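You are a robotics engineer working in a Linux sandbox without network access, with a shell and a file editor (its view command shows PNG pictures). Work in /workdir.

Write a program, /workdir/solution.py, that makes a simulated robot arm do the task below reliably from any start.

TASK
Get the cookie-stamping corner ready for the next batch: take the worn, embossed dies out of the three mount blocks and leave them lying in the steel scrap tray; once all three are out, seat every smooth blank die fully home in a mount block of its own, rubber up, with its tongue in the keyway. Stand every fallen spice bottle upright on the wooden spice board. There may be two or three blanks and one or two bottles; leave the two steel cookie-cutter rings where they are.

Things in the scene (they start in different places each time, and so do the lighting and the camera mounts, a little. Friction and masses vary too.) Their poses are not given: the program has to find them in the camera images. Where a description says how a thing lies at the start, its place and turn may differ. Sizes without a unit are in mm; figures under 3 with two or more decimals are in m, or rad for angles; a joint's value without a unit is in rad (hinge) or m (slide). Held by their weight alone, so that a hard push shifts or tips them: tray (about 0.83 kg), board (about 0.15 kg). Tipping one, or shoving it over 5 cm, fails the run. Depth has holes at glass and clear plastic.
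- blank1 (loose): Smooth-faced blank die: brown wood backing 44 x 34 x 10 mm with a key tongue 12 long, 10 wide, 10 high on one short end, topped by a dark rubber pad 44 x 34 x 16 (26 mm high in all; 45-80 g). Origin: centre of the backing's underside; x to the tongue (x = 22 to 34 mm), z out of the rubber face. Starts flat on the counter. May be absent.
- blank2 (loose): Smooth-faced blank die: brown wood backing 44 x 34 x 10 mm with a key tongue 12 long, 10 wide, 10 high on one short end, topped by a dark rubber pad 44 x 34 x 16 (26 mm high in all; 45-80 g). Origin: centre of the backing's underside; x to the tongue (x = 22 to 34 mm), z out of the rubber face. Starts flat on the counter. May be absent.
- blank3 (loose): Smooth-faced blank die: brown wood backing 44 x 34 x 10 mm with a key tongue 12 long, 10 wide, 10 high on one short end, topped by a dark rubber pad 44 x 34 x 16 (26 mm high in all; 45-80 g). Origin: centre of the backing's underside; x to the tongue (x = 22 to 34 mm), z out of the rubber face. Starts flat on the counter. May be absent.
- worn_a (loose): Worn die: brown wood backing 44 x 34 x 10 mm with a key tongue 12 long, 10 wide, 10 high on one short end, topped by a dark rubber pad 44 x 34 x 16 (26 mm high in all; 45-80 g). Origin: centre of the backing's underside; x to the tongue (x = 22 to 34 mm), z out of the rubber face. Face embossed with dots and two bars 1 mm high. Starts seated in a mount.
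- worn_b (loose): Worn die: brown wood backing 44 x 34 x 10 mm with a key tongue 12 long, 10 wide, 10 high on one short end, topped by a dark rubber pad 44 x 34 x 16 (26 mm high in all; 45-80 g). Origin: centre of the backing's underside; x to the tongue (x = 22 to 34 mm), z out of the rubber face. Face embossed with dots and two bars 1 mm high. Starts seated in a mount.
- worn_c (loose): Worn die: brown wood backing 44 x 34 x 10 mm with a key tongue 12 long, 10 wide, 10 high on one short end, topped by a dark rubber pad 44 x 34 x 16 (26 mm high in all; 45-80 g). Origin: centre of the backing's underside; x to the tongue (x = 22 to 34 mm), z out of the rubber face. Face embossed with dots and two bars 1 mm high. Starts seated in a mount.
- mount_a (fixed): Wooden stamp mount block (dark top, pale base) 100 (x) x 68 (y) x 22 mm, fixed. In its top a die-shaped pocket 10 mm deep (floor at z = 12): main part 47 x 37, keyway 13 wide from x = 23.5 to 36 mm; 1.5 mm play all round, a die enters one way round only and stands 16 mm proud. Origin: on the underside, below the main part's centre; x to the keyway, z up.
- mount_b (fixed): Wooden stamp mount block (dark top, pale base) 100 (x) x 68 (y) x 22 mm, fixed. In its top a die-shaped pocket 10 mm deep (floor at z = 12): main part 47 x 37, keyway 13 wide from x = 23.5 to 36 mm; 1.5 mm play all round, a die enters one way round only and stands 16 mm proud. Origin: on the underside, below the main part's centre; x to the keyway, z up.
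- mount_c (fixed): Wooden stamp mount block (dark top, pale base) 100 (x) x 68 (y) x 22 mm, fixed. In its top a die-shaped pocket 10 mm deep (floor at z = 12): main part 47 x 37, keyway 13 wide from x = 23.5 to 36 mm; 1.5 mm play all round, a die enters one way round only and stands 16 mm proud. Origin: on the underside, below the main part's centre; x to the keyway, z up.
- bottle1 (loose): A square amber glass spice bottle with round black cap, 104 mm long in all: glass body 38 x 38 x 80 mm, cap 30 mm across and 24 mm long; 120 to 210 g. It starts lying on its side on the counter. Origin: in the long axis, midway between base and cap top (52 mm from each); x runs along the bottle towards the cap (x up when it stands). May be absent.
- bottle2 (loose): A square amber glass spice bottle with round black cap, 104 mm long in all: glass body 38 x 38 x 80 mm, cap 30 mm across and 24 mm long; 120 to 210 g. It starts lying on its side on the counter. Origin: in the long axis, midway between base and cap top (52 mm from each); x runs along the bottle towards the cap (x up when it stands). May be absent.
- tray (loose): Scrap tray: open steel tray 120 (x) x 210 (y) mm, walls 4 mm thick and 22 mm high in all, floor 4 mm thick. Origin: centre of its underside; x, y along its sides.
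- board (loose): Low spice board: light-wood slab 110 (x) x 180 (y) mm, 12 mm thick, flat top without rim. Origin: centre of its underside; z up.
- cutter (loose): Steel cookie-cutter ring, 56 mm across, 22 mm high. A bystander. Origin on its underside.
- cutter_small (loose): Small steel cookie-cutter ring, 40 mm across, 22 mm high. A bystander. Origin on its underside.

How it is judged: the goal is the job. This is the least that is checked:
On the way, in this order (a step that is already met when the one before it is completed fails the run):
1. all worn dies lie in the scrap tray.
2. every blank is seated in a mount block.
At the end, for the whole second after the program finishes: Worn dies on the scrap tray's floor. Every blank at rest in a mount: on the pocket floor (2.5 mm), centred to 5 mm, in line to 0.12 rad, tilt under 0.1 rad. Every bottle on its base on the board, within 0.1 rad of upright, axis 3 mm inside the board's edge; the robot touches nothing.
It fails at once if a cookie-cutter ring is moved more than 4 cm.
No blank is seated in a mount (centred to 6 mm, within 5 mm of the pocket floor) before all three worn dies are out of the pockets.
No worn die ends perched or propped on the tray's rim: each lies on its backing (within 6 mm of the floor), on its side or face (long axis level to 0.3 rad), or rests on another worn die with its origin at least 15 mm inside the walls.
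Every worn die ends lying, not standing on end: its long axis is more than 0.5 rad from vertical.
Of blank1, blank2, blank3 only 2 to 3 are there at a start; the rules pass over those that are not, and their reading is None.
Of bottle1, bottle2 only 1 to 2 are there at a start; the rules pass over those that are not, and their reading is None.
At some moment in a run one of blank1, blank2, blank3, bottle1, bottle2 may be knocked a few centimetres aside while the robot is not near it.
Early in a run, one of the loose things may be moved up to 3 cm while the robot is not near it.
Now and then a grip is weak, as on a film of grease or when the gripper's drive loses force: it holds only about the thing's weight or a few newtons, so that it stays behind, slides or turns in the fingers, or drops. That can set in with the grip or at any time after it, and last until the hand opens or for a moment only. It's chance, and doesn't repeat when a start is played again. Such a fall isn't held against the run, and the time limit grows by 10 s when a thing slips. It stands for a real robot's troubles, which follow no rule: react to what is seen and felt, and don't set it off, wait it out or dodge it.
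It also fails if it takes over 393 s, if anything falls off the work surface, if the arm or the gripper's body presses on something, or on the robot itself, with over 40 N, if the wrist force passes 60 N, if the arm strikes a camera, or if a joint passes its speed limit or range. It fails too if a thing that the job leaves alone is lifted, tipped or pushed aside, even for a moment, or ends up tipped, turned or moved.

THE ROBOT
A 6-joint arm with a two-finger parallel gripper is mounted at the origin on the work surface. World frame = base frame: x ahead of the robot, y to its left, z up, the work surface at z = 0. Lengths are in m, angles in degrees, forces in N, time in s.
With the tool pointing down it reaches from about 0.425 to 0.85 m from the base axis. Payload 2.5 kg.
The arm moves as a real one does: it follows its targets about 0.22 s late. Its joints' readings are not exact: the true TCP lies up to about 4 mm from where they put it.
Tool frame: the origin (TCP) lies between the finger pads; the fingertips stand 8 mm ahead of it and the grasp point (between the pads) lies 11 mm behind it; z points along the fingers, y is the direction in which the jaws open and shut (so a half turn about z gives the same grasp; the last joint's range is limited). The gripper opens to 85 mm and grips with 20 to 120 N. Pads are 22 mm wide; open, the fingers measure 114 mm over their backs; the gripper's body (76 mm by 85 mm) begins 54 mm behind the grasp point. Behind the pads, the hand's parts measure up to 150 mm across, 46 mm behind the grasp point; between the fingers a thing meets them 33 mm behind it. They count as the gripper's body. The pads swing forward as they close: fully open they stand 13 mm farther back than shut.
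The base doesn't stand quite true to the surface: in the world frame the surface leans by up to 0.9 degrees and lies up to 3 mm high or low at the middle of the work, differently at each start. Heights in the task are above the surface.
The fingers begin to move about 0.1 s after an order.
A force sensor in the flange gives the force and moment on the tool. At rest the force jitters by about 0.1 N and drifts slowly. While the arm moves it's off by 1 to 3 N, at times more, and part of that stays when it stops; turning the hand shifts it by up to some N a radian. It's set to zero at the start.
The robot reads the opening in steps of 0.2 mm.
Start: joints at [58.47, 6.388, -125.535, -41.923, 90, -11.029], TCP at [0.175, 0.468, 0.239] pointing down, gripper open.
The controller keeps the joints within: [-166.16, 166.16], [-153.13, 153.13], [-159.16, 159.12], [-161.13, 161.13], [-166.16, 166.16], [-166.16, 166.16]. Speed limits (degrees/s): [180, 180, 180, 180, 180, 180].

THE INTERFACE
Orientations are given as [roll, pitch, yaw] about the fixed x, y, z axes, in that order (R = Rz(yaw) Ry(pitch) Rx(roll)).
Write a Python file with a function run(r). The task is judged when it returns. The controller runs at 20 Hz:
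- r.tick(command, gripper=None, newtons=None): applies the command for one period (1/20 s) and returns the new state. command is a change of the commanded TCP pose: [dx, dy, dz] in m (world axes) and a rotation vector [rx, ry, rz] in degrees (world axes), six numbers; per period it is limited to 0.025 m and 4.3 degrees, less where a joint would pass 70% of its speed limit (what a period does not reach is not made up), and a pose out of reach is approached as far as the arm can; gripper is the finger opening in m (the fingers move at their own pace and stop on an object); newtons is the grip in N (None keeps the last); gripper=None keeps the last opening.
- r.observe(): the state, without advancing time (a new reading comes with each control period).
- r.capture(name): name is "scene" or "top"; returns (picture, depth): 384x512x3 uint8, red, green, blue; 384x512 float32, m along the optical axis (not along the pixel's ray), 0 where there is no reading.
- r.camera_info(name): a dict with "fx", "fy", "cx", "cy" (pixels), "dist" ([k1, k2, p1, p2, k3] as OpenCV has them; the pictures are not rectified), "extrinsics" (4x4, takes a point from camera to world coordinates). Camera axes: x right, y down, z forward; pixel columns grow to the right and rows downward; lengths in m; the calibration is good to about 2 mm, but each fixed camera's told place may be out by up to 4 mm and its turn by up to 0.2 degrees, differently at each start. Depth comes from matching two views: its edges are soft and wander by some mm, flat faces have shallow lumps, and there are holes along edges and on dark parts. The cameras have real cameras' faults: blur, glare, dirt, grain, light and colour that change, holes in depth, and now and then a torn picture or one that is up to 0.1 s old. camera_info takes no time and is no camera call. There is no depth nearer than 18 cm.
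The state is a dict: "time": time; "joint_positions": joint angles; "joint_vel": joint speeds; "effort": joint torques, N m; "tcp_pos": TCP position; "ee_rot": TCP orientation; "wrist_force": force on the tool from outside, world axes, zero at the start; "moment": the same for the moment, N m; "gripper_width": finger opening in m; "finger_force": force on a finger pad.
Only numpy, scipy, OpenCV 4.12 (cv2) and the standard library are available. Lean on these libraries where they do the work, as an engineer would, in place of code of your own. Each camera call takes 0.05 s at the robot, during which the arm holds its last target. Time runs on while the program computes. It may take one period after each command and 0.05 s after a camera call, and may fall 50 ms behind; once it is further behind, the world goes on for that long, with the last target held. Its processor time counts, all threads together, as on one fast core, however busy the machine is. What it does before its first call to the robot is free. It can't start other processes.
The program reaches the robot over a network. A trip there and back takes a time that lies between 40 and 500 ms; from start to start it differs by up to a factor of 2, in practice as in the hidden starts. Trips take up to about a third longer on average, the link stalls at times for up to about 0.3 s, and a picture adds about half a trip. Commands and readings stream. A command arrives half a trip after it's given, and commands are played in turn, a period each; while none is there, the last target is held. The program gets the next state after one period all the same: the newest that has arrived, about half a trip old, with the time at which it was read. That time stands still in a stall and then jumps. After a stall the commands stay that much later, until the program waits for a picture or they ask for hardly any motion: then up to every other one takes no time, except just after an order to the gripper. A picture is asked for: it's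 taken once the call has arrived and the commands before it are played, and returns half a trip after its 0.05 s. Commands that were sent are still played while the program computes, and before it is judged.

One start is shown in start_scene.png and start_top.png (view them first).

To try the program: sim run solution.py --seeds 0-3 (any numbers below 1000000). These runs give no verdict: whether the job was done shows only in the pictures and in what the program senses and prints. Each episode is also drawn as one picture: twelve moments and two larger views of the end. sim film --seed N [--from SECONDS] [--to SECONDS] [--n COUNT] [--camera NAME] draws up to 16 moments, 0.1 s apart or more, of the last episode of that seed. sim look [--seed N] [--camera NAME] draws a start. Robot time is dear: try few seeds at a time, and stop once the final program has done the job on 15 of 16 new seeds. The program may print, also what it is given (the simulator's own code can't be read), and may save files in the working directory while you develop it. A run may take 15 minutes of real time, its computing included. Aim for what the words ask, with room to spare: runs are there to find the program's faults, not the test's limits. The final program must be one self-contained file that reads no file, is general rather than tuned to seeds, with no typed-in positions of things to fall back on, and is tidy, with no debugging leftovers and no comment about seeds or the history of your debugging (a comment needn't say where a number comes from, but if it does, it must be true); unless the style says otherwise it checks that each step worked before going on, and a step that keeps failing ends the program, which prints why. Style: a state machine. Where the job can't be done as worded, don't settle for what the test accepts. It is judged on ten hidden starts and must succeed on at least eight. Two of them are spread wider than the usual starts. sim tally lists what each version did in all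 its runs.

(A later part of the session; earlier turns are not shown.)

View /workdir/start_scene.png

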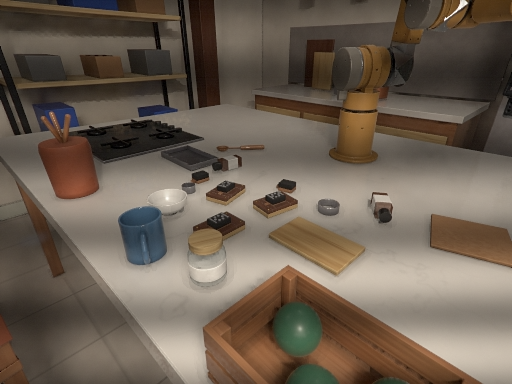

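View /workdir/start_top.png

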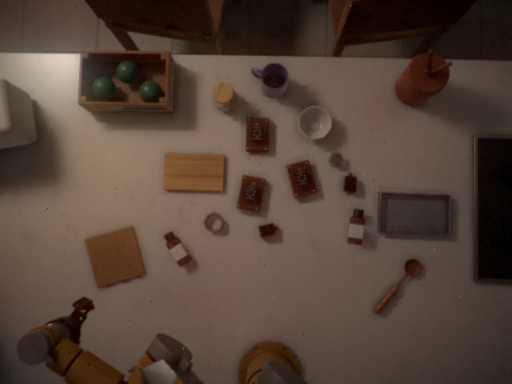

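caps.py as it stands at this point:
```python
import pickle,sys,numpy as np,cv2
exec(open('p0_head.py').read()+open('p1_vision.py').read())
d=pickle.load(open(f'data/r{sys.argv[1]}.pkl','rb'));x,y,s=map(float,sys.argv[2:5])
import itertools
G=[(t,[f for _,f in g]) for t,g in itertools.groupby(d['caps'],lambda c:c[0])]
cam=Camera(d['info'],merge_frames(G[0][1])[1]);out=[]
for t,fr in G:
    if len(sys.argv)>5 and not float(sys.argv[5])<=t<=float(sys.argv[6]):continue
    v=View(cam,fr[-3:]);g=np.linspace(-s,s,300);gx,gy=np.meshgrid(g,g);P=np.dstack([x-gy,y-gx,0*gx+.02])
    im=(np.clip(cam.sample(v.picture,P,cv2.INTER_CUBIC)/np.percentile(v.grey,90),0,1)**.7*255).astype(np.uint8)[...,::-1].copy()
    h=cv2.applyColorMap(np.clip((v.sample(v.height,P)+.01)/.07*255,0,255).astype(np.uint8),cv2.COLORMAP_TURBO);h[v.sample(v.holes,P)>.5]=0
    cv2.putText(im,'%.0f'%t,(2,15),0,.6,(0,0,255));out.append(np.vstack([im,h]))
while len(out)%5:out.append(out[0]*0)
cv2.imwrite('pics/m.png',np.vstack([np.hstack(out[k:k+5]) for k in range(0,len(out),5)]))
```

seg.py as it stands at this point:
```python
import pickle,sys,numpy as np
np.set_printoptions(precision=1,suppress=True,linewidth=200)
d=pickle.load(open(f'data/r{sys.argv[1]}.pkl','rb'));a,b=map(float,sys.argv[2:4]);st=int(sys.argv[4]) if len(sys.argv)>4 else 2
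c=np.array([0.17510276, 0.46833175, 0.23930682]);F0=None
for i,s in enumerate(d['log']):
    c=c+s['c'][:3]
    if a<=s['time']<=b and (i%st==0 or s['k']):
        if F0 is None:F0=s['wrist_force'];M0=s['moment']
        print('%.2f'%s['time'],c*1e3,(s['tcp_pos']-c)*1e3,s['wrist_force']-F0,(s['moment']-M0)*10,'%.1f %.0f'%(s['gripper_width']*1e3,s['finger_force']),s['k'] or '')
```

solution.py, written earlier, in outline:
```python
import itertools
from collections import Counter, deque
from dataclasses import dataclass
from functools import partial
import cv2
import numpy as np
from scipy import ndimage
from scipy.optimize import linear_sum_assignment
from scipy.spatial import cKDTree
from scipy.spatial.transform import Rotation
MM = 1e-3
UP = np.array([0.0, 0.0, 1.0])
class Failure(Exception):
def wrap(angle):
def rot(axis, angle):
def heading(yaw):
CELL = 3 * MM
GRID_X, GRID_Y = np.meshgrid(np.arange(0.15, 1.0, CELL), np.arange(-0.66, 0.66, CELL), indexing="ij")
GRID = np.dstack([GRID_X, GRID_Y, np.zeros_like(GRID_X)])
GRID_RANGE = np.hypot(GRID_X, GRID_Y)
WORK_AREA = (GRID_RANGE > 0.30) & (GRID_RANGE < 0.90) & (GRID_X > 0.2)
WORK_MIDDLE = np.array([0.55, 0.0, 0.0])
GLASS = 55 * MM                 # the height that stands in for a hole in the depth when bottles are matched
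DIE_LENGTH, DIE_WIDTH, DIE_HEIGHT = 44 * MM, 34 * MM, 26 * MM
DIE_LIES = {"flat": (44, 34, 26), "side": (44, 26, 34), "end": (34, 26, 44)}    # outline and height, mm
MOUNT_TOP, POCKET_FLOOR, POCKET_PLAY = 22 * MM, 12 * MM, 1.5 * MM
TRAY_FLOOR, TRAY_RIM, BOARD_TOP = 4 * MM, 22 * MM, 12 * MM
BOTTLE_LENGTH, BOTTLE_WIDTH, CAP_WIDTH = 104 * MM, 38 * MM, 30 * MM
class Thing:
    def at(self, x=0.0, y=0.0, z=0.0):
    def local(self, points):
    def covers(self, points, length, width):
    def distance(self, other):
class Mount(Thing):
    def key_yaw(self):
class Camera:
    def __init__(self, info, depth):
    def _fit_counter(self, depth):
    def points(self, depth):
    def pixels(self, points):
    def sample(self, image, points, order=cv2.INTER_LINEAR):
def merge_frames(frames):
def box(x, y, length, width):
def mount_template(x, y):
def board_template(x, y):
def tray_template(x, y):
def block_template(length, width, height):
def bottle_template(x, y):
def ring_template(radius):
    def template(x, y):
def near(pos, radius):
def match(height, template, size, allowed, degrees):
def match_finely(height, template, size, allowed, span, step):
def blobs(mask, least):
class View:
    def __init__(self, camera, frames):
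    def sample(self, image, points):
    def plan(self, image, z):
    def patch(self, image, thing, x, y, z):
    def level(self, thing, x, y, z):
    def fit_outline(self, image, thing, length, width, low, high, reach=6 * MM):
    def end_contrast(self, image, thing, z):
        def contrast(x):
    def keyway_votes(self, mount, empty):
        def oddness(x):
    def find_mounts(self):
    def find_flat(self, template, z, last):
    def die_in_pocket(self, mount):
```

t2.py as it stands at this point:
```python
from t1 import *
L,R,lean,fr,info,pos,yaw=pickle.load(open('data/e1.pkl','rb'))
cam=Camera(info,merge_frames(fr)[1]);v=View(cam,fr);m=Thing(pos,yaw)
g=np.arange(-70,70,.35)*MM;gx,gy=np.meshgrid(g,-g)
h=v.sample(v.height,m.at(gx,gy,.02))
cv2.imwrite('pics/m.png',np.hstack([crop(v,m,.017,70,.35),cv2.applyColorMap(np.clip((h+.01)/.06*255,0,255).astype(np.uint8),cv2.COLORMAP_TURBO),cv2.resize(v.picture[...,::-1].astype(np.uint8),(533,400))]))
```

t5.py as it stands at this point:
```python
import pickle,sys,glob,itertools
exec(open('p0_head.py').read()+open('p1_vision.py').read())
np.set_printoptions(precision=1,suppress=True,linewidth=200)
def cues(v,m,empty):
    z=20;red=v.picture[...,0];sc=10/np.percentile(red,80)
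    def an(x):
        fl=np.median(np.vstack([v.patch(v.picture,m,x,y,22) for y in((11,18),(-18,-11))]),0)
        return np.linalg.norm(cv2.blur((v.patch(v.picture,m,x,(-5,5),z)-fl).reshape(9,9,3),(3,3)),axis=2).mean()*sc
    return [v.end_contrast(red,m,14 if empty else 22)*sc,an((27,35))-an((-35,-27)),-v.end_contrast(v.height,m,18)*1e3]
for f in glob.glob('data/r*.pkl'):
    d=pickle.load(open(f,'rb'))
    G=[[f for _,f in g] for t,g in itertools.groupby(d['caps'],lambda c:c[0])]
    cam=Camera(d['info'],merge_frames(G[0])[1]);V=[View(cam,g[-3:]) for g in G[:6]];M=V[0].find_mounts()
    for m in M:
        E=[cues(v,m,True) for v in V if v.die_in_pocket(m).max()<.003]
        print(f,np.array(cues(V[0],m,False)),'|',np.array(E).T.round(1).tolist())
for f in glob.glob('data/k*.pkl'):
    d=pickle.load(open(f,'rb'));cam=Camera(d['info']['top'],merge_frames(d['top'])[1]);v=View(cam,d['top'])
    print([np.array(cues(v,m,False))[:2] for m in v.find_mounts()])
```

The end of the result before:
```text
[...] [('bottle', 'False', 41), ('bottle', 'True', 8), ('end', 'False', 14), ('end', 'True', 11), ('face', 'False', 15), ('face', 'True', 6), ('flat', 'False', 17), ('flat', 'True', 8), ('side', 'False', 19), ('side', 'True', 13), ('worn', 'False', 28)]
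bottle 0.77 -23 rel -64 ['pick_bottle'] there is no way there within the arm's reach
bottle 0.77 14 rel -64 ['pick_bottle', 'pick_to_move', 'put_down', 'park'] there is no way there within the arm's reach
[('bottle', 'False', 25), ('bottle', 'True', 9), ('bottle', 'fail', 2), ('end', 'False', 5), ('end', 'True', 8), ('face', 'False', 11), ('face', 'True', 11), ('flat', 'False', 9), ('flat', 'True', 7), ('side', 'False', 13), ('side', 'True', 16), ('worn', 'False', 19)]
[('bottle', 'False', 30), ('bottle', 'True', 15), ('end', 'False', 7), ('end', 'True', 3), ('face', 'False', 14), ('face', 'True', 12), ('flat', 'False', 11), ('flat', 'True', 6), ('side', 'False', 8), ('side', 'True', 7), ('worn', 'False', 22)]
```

```bash
cd /workdir; md5sum solution.py; sim run solution.py --seeds 100-103 | tee f1.log; cat > ends.py <<'E'
import sys,re,cv2,numpy as np
F=re.findall(r'seed (\d+) drawn, picture: (\S+)',''.join(open(f).read() for f in sys.argv[1:]));o=[]
for s,f in F:
    im=cv2.imread(f)[675:].astype(float);a=im[50:310,110:520];b=im[130:390,650:1130]
    r=np.hstack([np.clip(x/np.percentile(x,90),0,1.15)**.8*215 for x in(a,b)]);r=cv2.resize(np.clip(r,0,255).astype(np.uint8),None,fx=1.75,fy=1.75,interpolation=cv2.INTER_CUBIC)
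    cv2.putText(r,s,(5,25),0,.9,(0,0,255),2);o.append(r)
cv2.imwrite('pics/m.png',np.vstack(o))
E
python3 ends.py f1.log
```

View /workdir/pics/m.png

```text
cd03afd02a394a53ebe86a54b26b2e8e  solution.py
seed 100: ran (258.08 s, 12.04 s of it while the program computed)
  peaks (forces smoothed over 0.04 s; joint_speed as a share of its limit): {'wrist_N': 25.17, 'joint_speed': 0.47}
  printed:
    Job done after 254 s.
seed 101: ran (206.56 s, 9.66 s of it while the program computed)
  peaks (forces smoothed over 0.04 s; joint_speed as a share of its limit): {'wrist_N': 27.06, 'joint_speed': 0.51}
  printed:
    Job done after 203 s.
seed 102: ran (259.43 s, 11.38 s of it while the program computed)
  peaks (forces smoothed over 0.04 s; joint_speed as a share of its limit): {'wrist_N': 30.15, 'joint_speed': 0.5}
  printed:
    Job done after 256 s.
seed 103: ran (281.39 s, 11.69 s of it while the program computed)
  peaks (forces smoothed over 0.04 s; joint_speed as a share of its limit): {'wrist_N': 28.92, 'joint_speed': 0.52}
  printed:
    Job done after 277 s.
seed 100 drawn, picture: /workdir/pics/film_38_100.png
seed 101 drawn, picture: /workdir/pics/film_38_101.png
seed 102 drawn, picture: /workdir/pics/film_38_102.png
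seed 103 drawn, picture: /workdir/pics/film_38_103.png
4 run
```

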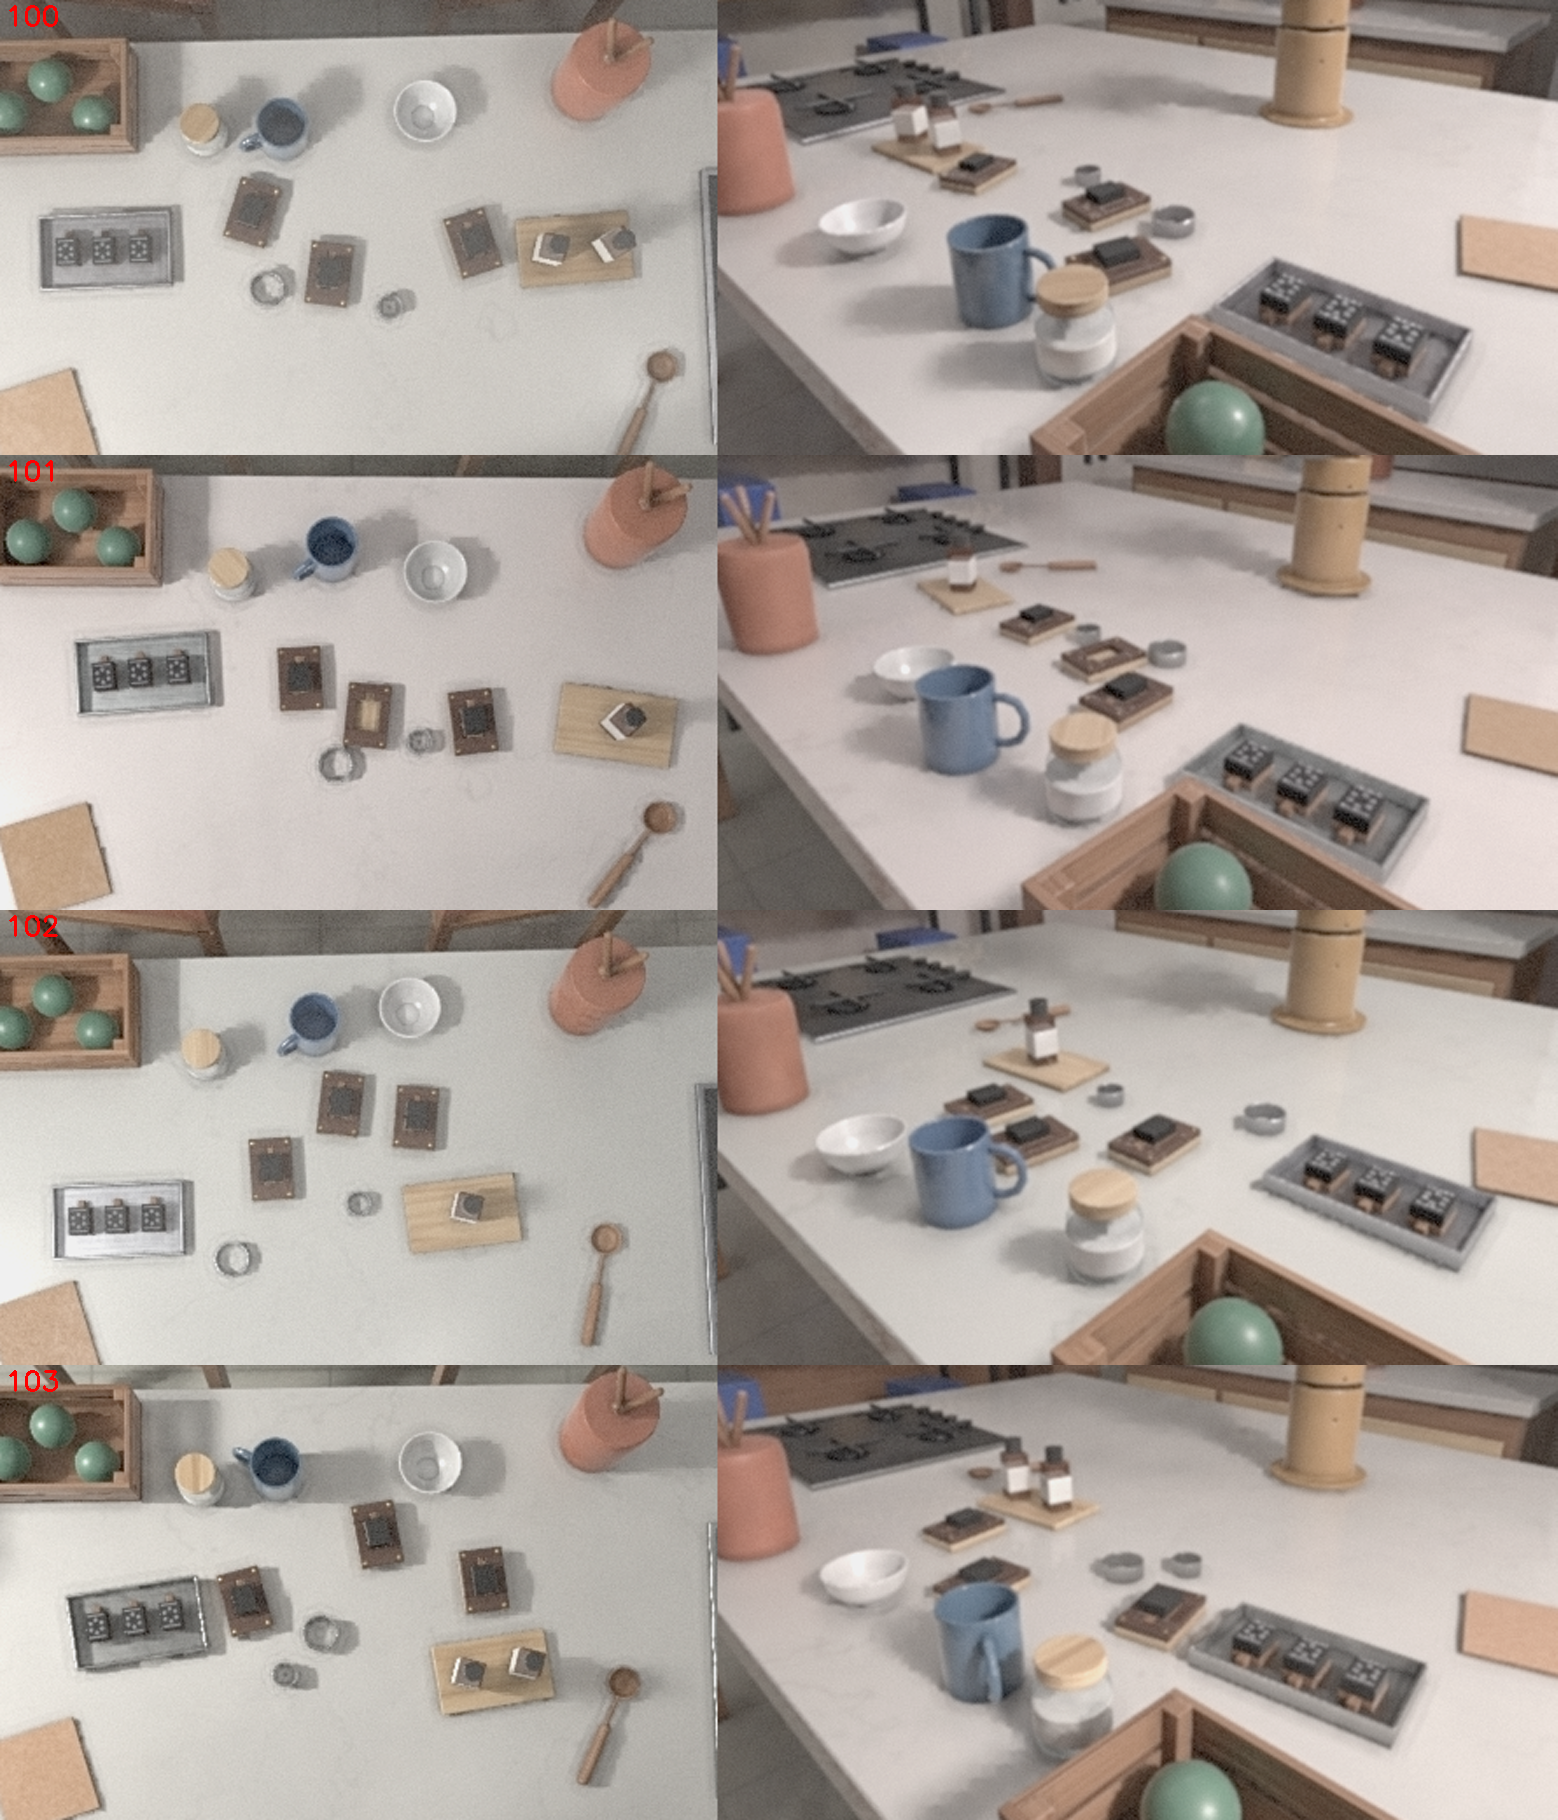

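```bash
cd /workdir; sim run solution.py --seeds 104-107 | tee f2.log | grep -v drawn; python3 ends.py f2.log; cat > by.py <<'E'
from solution import *
import pickle,glob
o=[]
for f in sorted(glob.glob('data/r*.pkl')):
    d=pickle.load(open(f,'rb'));c=[x for _,x in d['caps']]
    g=[np.log(merge_frames(x)[0].mean(2)+8) for x in(c[:4],c[-3:])];g=[cv2.GaussianBlur(x,(0,0),.6)-cv2.GaussianBlur(x,(0,0),4) for x in g]
    im=np.clip(170+np.dstack([g[0],g[0],g[1]])*300,0,255).astype(np.uint8)[60:320,70:480];im=cv2.resize(im,None,fx=1.15,fy=1.15);cv2.putText(im,f[6:-4],(5,20),0,.6,(0,0,0));o.append(im)
while len(o)%4:o.append(o[0]*0)
cv2.imwrite('pics/by.png',np.vstack([np.hstack(o[k:k+4]) for k in range(0,len(o),4)]))
E
python3 by.py
```

View /workdir/pics/m.png

View /workdir/pics/by.png

```text
seed 104: ran (182.41 s, 8.99 s of it while the program computed)
  peaks (forces smoothed over 0.04 s; joint_speed as a share of its limit): {'wrist_N': 27.71, 'joint_speed': 0.45}
  printed:
    Job done after 179 s.
seed 105: ran (280.61 s, 13.33 s of it while the program computed)
  peaks (forces smoothed over 0.04 s; joint_speed as a share of its limit): {'wrist_N': 28.42, 'joint_speed': 0.51}
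  printed:
    Job done after 277 s.
seed 106: ran (217.35 s, 11.49 s of it while the program computed)
  peaks (forces smoothed over 0.04 s; joint_speed as a share of its limit): {'wrist_N': 25.64, 'joint_speed': 0.47}
  printed:
    scrap_worn: the thing slipped out of the fingers
    stand_bottle: the thing slipped out of the fingers
    Job done after 214 s.
seed 107: ran (215.07 s, 10.45 s of it while the program computed)
  peaks (forces smoothed over 0.04 s; joint_speed as a share of its limit): {'wrist_N': 29.1, 'joint_speed': 0.52}
  printed:
    Job done after 211 s.
4 run
```

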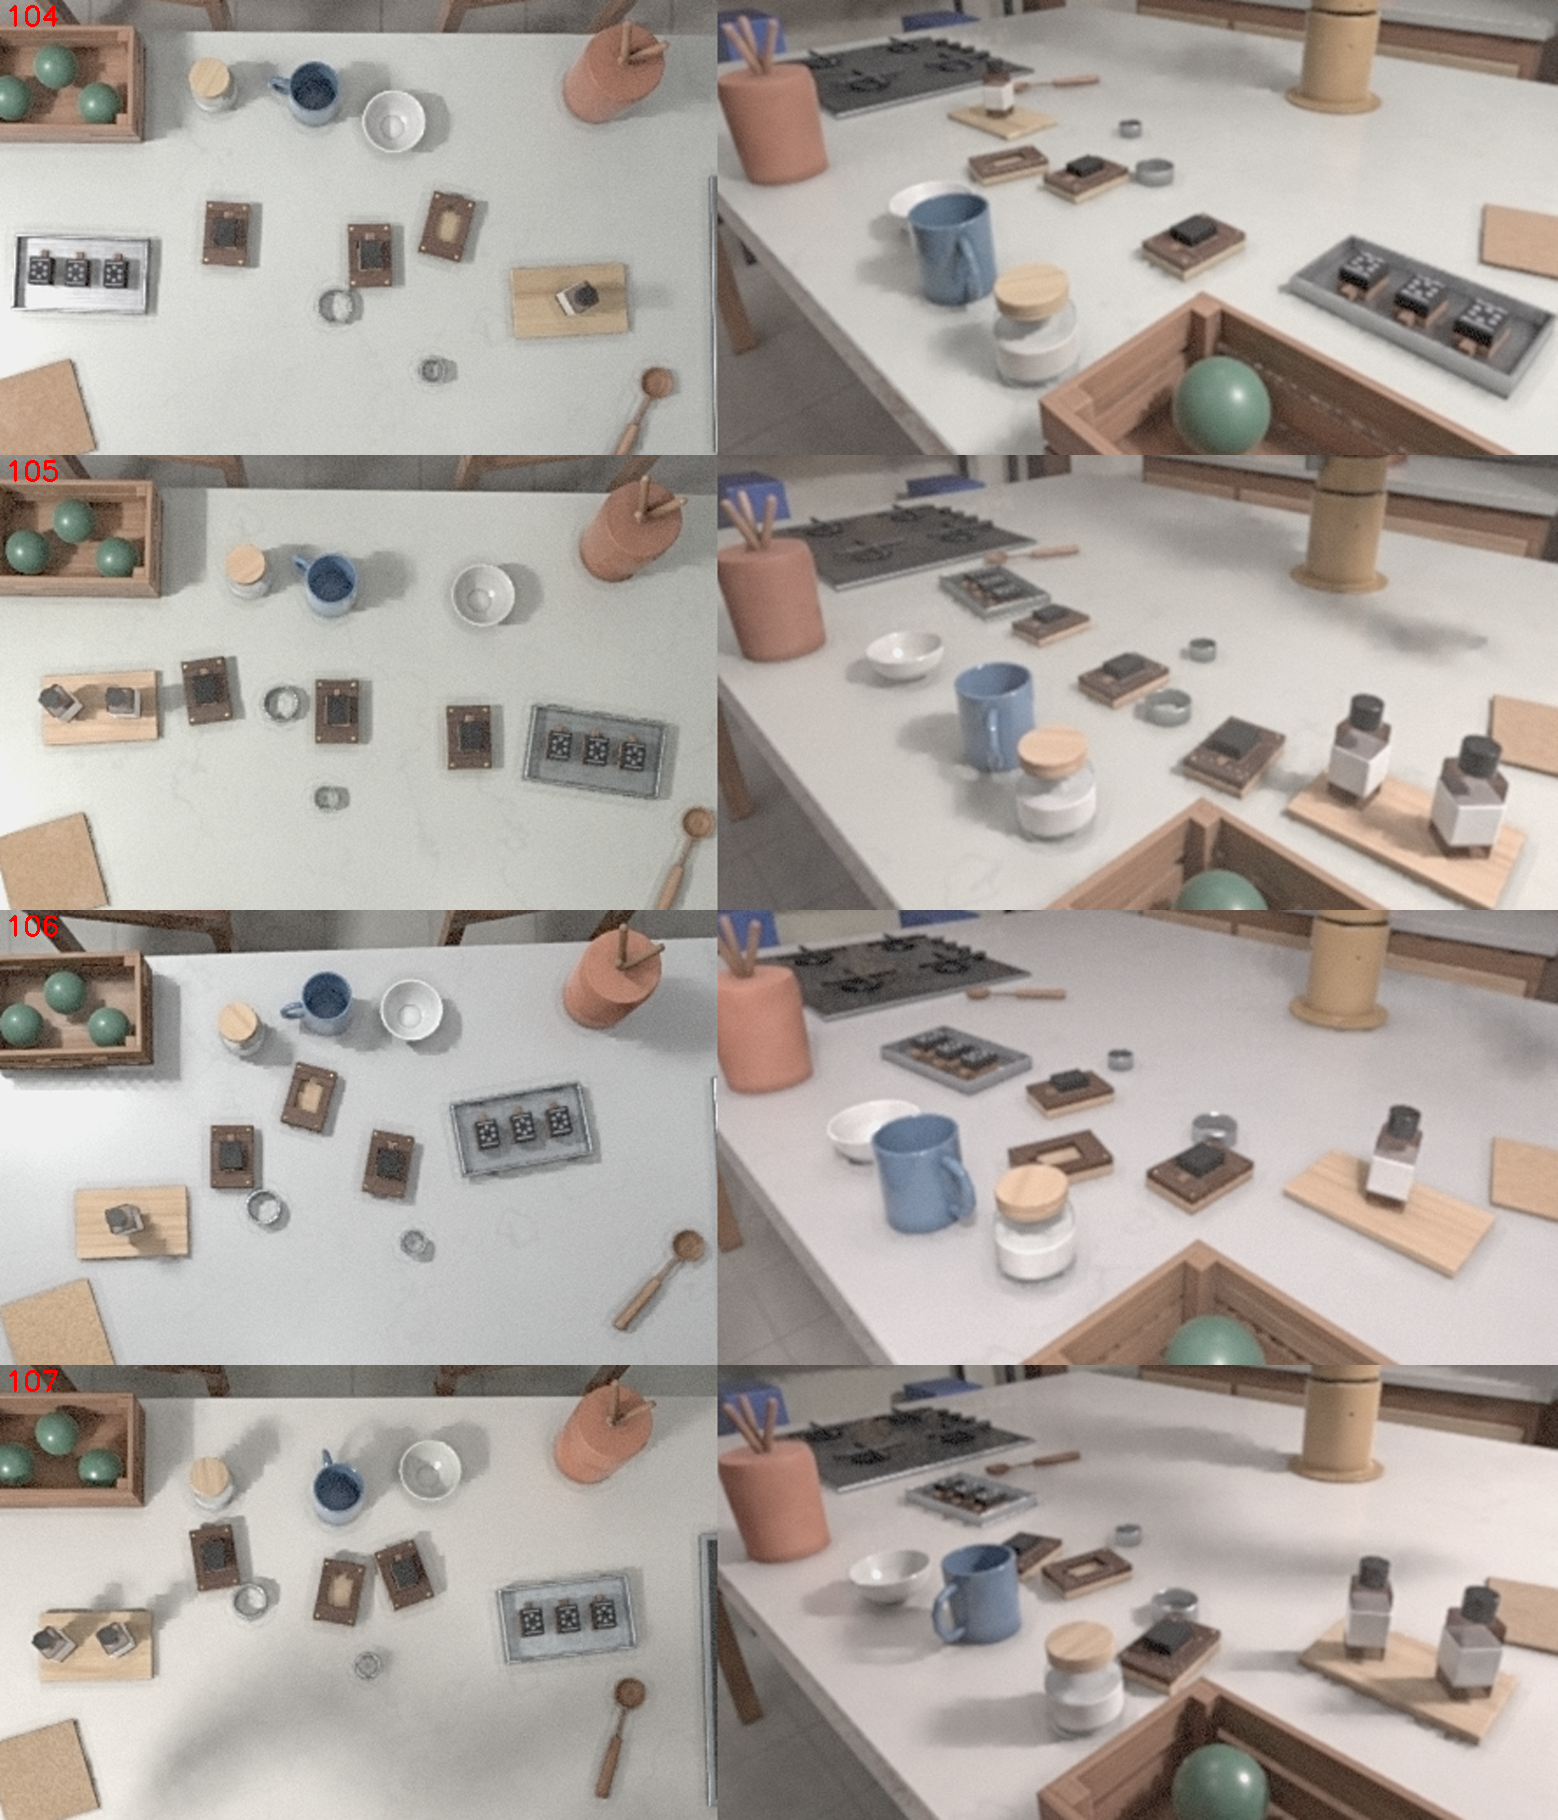

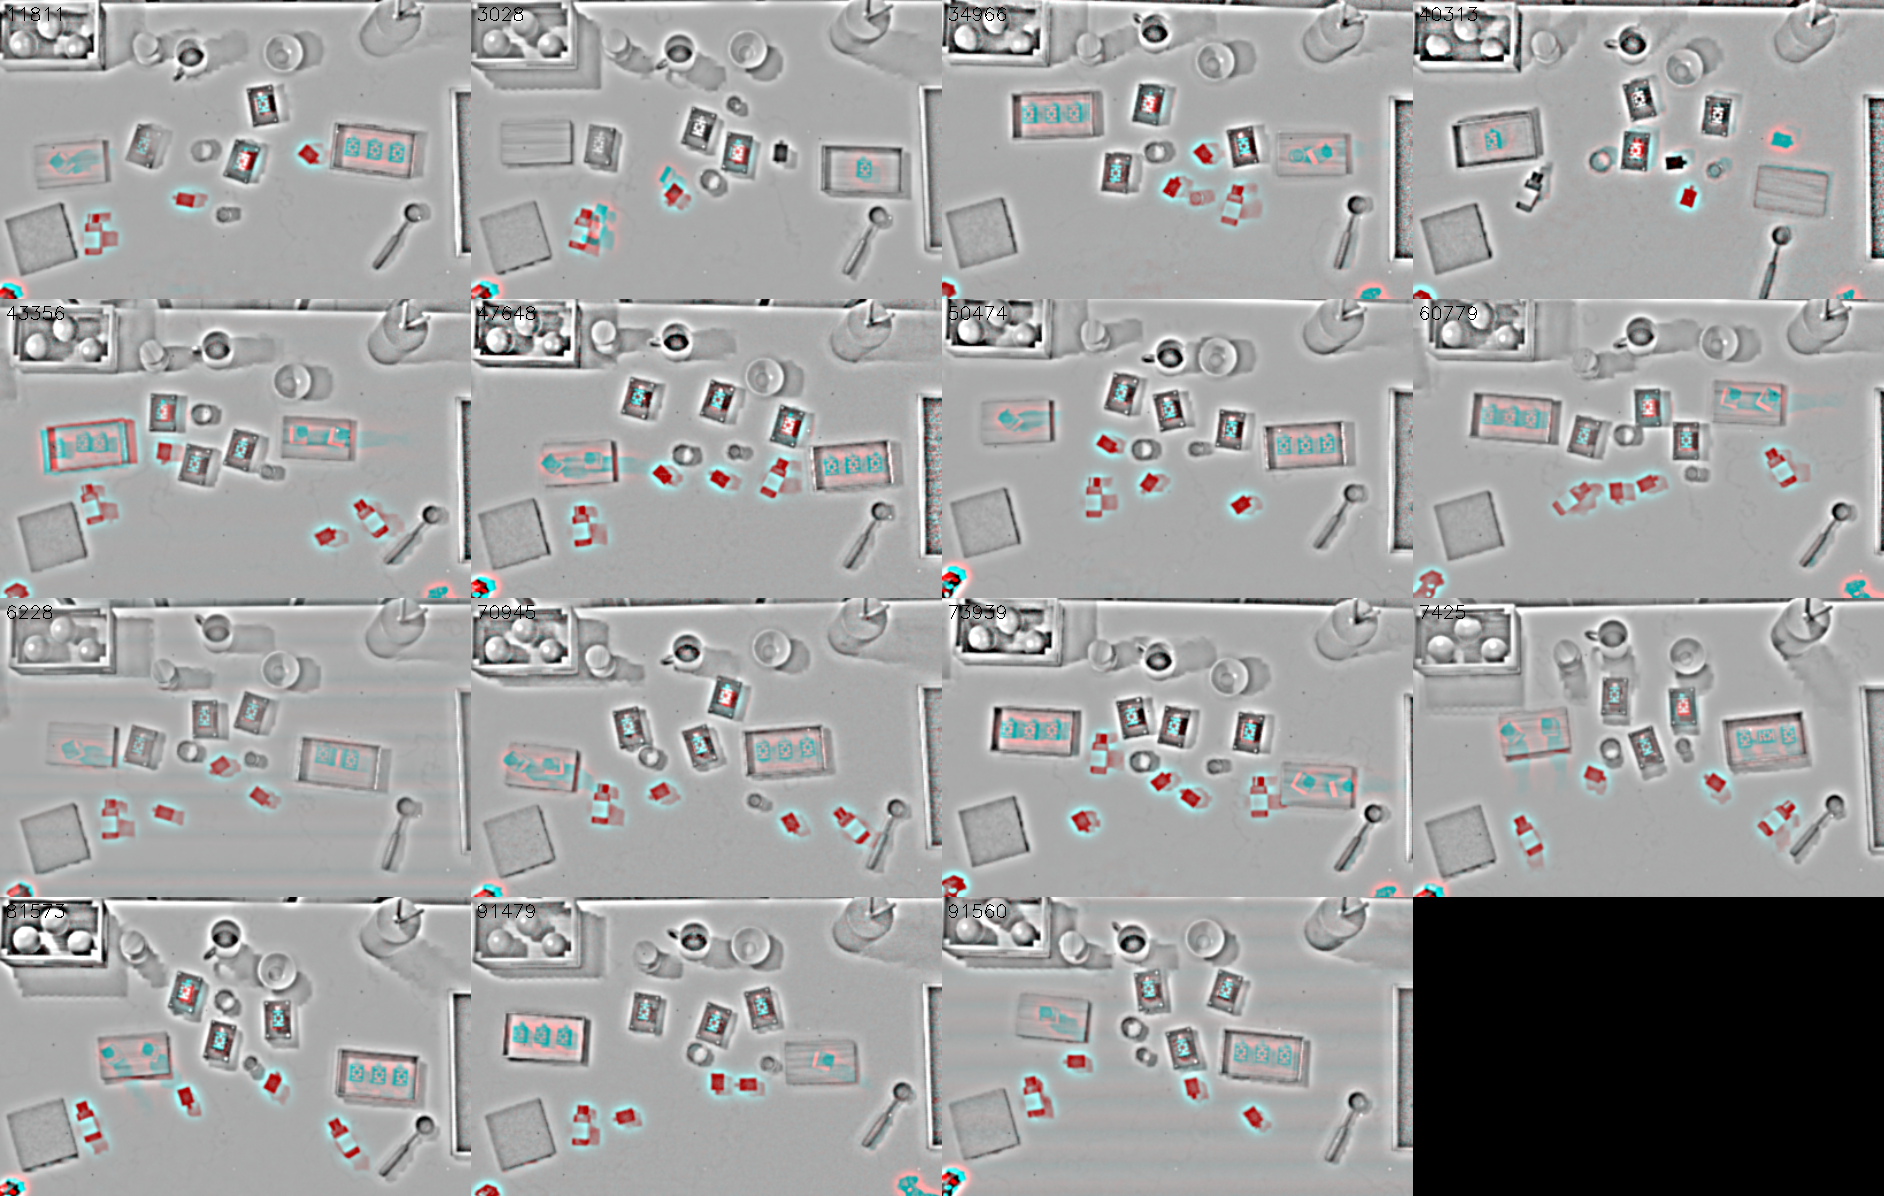

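```bash
cd /workdir; python3 caps.py 34966 .48 -.24 .17 90 200; python3 seg.py 34966 163.5 169.5 3 | grep -v "newtons': 20"; sed -n '/^seed 8: /,/^seed 9: /p' run_7-10.log | tail -22
```

View /workdir/pics/m.png

```text
163.61 [ 424.4 -116.4   45.8] [ 0.1 -0.   3.5] [0. 0. 0.] [0. 0. 0.] 60.0 0 
163.76 [ 424.4 -116.4   44.7] [-0.   0.   3.6] [-0.6  0.1  0.7] [ 0.1  0.1 -0. ] 60.0 0 
163.91 [ 424.4 -116.4   43.6] [-0.   0.   3.6] [-0.4 -1.   0.6] [ 0.2 -0.1  0. ] 60.0 0 
164.04 [ 424.4 -116.4   42.5] [-0.   0.   3.7] [-0.6 -0.8  0.6] [ 0.1 -0.1  0. ] 60.0 0 
164.21 [ 424.4 -116.4   42.2] [0.  0.  2.9] [ 0.6 -0.5  1.4] [ 0.2  0.1 -0.1] 60.0 0 
164.36 [ 424.4 -116.4   41.2] [-0.1  0.   2.9] [-0.6  0.1  0.9] [ 0.3 -0.1  0.1] 60.0 0 
164.50 [ 424.4 -116.4   40.1] [0.  0.  3.5] [-0.9 -0.7  0.6] [ 0.2 -0.1  0.1] 60.0 0 
164.66 [ 424.4 -116.4   39. ] [-0.1  0.   3.7] [-0.5 -0.6  0.6] [0.  0.1 0. ] 60.0 0 
164.81 [ 424.3 -116.4   38.2] [0.  0.  3.7] [-0.7 -0.8  1.2] [0.3 0.1 0. ] 60.0 0 
164.96 [ 424.3 -116.4   37.3] [-0.   0.   3.6] [-0.7 -1.3  0.5] [ 0.2 -0.1  0.1] 60.0 0 
165.11 [ 424.3 -116.4   36.2] [-0.   0.   3.6] [-0.5 -1.8  0.4] [ 0.2 -0.1  0.2] 60.0 0 
165.26 [ 424.3 -116.4   35.1] [-0.   0.   3.7] [-0.4 -1.4  0.8] [0.3 0.1 0.2] 60.0 0 
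165.41 [ 424.3 -116.4   34.3] [0.  0.  3.7] [-0.3 -1.2  0.7] [0.3 0.1 0.1] 60.0 0 
165.56 [ 424.3 -116.4   33.4] [0.  0.  3.6] [-0.7 -1.2  0.4] [0.2 0.  0.1] 60.0 0 
165.71 [ 424.3 -116.4   32.4] [-0.   0.   3.6] [-0.1 -0.8  1. ] [ 0.1 -0.1  0. ] 60.0 0 
165.86 [ 424.3 -116.4   31.3] [-0.   0.   3.7] [-0.9 -0.7  0.4] [ 0.2 -0.1  0.1] 60.0 0 
166.01 [ 424.3 -116.4   30.4] [0.  0.  3.7] [-0.3 -0.7  0.6] [ 0.1 -0.1  0.1] 60.0 0 
166.16 [ 424.3 -116.4   29.5] [0.  0.  3.7] [-0.9 -0.8  1.4] [ 0.1 -0.  -0.1] 60.0 0 
166.31 [ 424.3 -116.4   28.6] [-0.   0.   3.6] [-0.6 -1.5  1.4] [0.3 0.1 0. ] 60.0 0 
166.46 [ 424.3 -116.4   27.5] [-0.   0.1  3.7] [-1.  -1.1  1.9] [0.4 0.1 0.1] 60.0 0 
166.61 [ 424.3 -116.4   26.5] [0.  0.  3.7] [-0.6 -0.8  1.8] [0.3 0.1 0. ] 60.0 0 
166.76 [ 424.3 -116.4   25.6] [0.  0.  3.7] [-0.3 -0.4  1.9] [ 0.2  0.1 -0. ] 60.0 0 
166.90 [ 424.3 -116.4   24.7] [0.  0.  3.6] [-0.8 -0.5  1.7] [0.3 0.  0. ] 60.0 0 
167.06 [ 424.3 -116.4   24.7] [-0.   0.1  2.5] [-0.6 -0.8  1.8] [ 0.2 -0.   0.1] 60.0 0 
167.21 [ 424.3 -116.4   24.7] [-0.   0.1  1.6] [-0.6 -0.7  1.3] [0.3 0.  0.1] 60.0 0 
167.36 [ 424.3 -116.4   24.7] [-0.   0.1  0.7] [-1.  -0.2  0.6] [ 0.2 -0.   0. ] 60.0 0 
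168.06 [ 424.3 -116.4   24.7] [0.  0.1 0. ] [-0.4 -0.6  1. ] [ 0.4 -0.1  0. ] 50.1 0 {'gripper': 0.0, 'newtons': 65}
168.11 [ 424.3 -116.4   24.7] [0.  0.1 0. ] [-0.2 -0.5  1.1] [ 0.4  0.5 -0. ] 47.8 0 
168.26 [ 424.3 -116.4   24.7] [ 0.6 -0.4  0.6] [-1.3 -1.   6.2] [2.  8.2 0. ] 40.6 18 
168.41 [ 424.3 -116.4   24.7] [ 1.4 -1.   1.1] [-0.5 -1.3 17.1] [ 2.6 18.4  0.7] 38.1 59 
168.56 [ 424.3 -116.4   24.7] [ 1.4 -1.   1.1] [-0.9 -1.2 16.1] [ 3.4 18.   0.4] 38.1 59 
168.71 [ 424.3 -116.4   29.3] [ 1.4 -1.  -3.4] [-0.8 -1.2 16.4] [ 3.1 18.1  0.4] 38.1 59 
168.86 [ 424.3 -116.4   35.2] [ 1.4 -1.1 -9.4] [-1.  -0.9 16.4] [ 3.1 18.1  0.4] 38.1 59 
169.00 [ 424.4 -116.4   39.7] [  1.4  -1.  -13.9] [-0.6 -1.5 16.7] [ 3.3 18.2  0.3] 38.1 59 
169.16 [ 424.4 -116.4   42.8] [ -0.2  -0.1 -16.1] [ 0.4 -1.7  0.1] [ 0.2 -1.   0.1] 37.6 59 
169.31 [ 424.5 -116.4   60.5] [ -1.4   0.4 -29.1] [-0.6 -1.2 -1.6] [-0.  -2.2  0.1] 37.6 59 
169.46 [ 424.6 -116.3   91.2] [ -0.4   0.  -53.9] [-2.  -1.4 -0.5] [ 0.  -2.2  0.2] 37.6 59 
       bottle [ 0.426 -0.12   0.   ] -4 flat top 38 fit 8.0
       tray [0.642 0.291 0.   ] 4.2 board [ 0.555 -0.393  0.   ] 2.7
     156.9 choose
     156.9 pick_bottle
       roll gap 3 [ -23.   38. -111.  -25.   79.  -15.] [ -60.   61. -103.  -74.  145.  -90.]
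       width 38.1 force 59
     169.0 stand_bottle
       early 3.5 False
     178.5 look
       mount [0.676 0.043 0.   ] [-7. -5. -9. -8.] 11.2
       mount [0.495 0.121 0.   ] [16. 14. 17. 19.] 8.0
       mount [ 0.572 -0.206  0.   ] [15. 16. 15. 16.] 10.6
       die W [0.648 0.235 0.   ] 5 flat top 30 fit 3.1 emb 0.110 False 0
       die W [0.645 0.293 0.   ] 9 flat top 30 fit 3.8 emb 0.113 False 0
       die W [0.638 0.351 0.   ] -1 flat top 30 fit 4.3 emb 0.122 False 0
       bottle [ 0.553 -0.391  0.   ] 0 standing top 112 fit 0.0
       tray [0.642 0.291 0.   ] 4.2 board [ 0.558 -0.393  0.   ] 2.8
     181.6 choose
    Job done after 182 s.
    peaks [(80, 29)]
    id 34966 maxF at 80.575
seed 9: ran (220.36 s, 11.59 s of it while the program computed)
```

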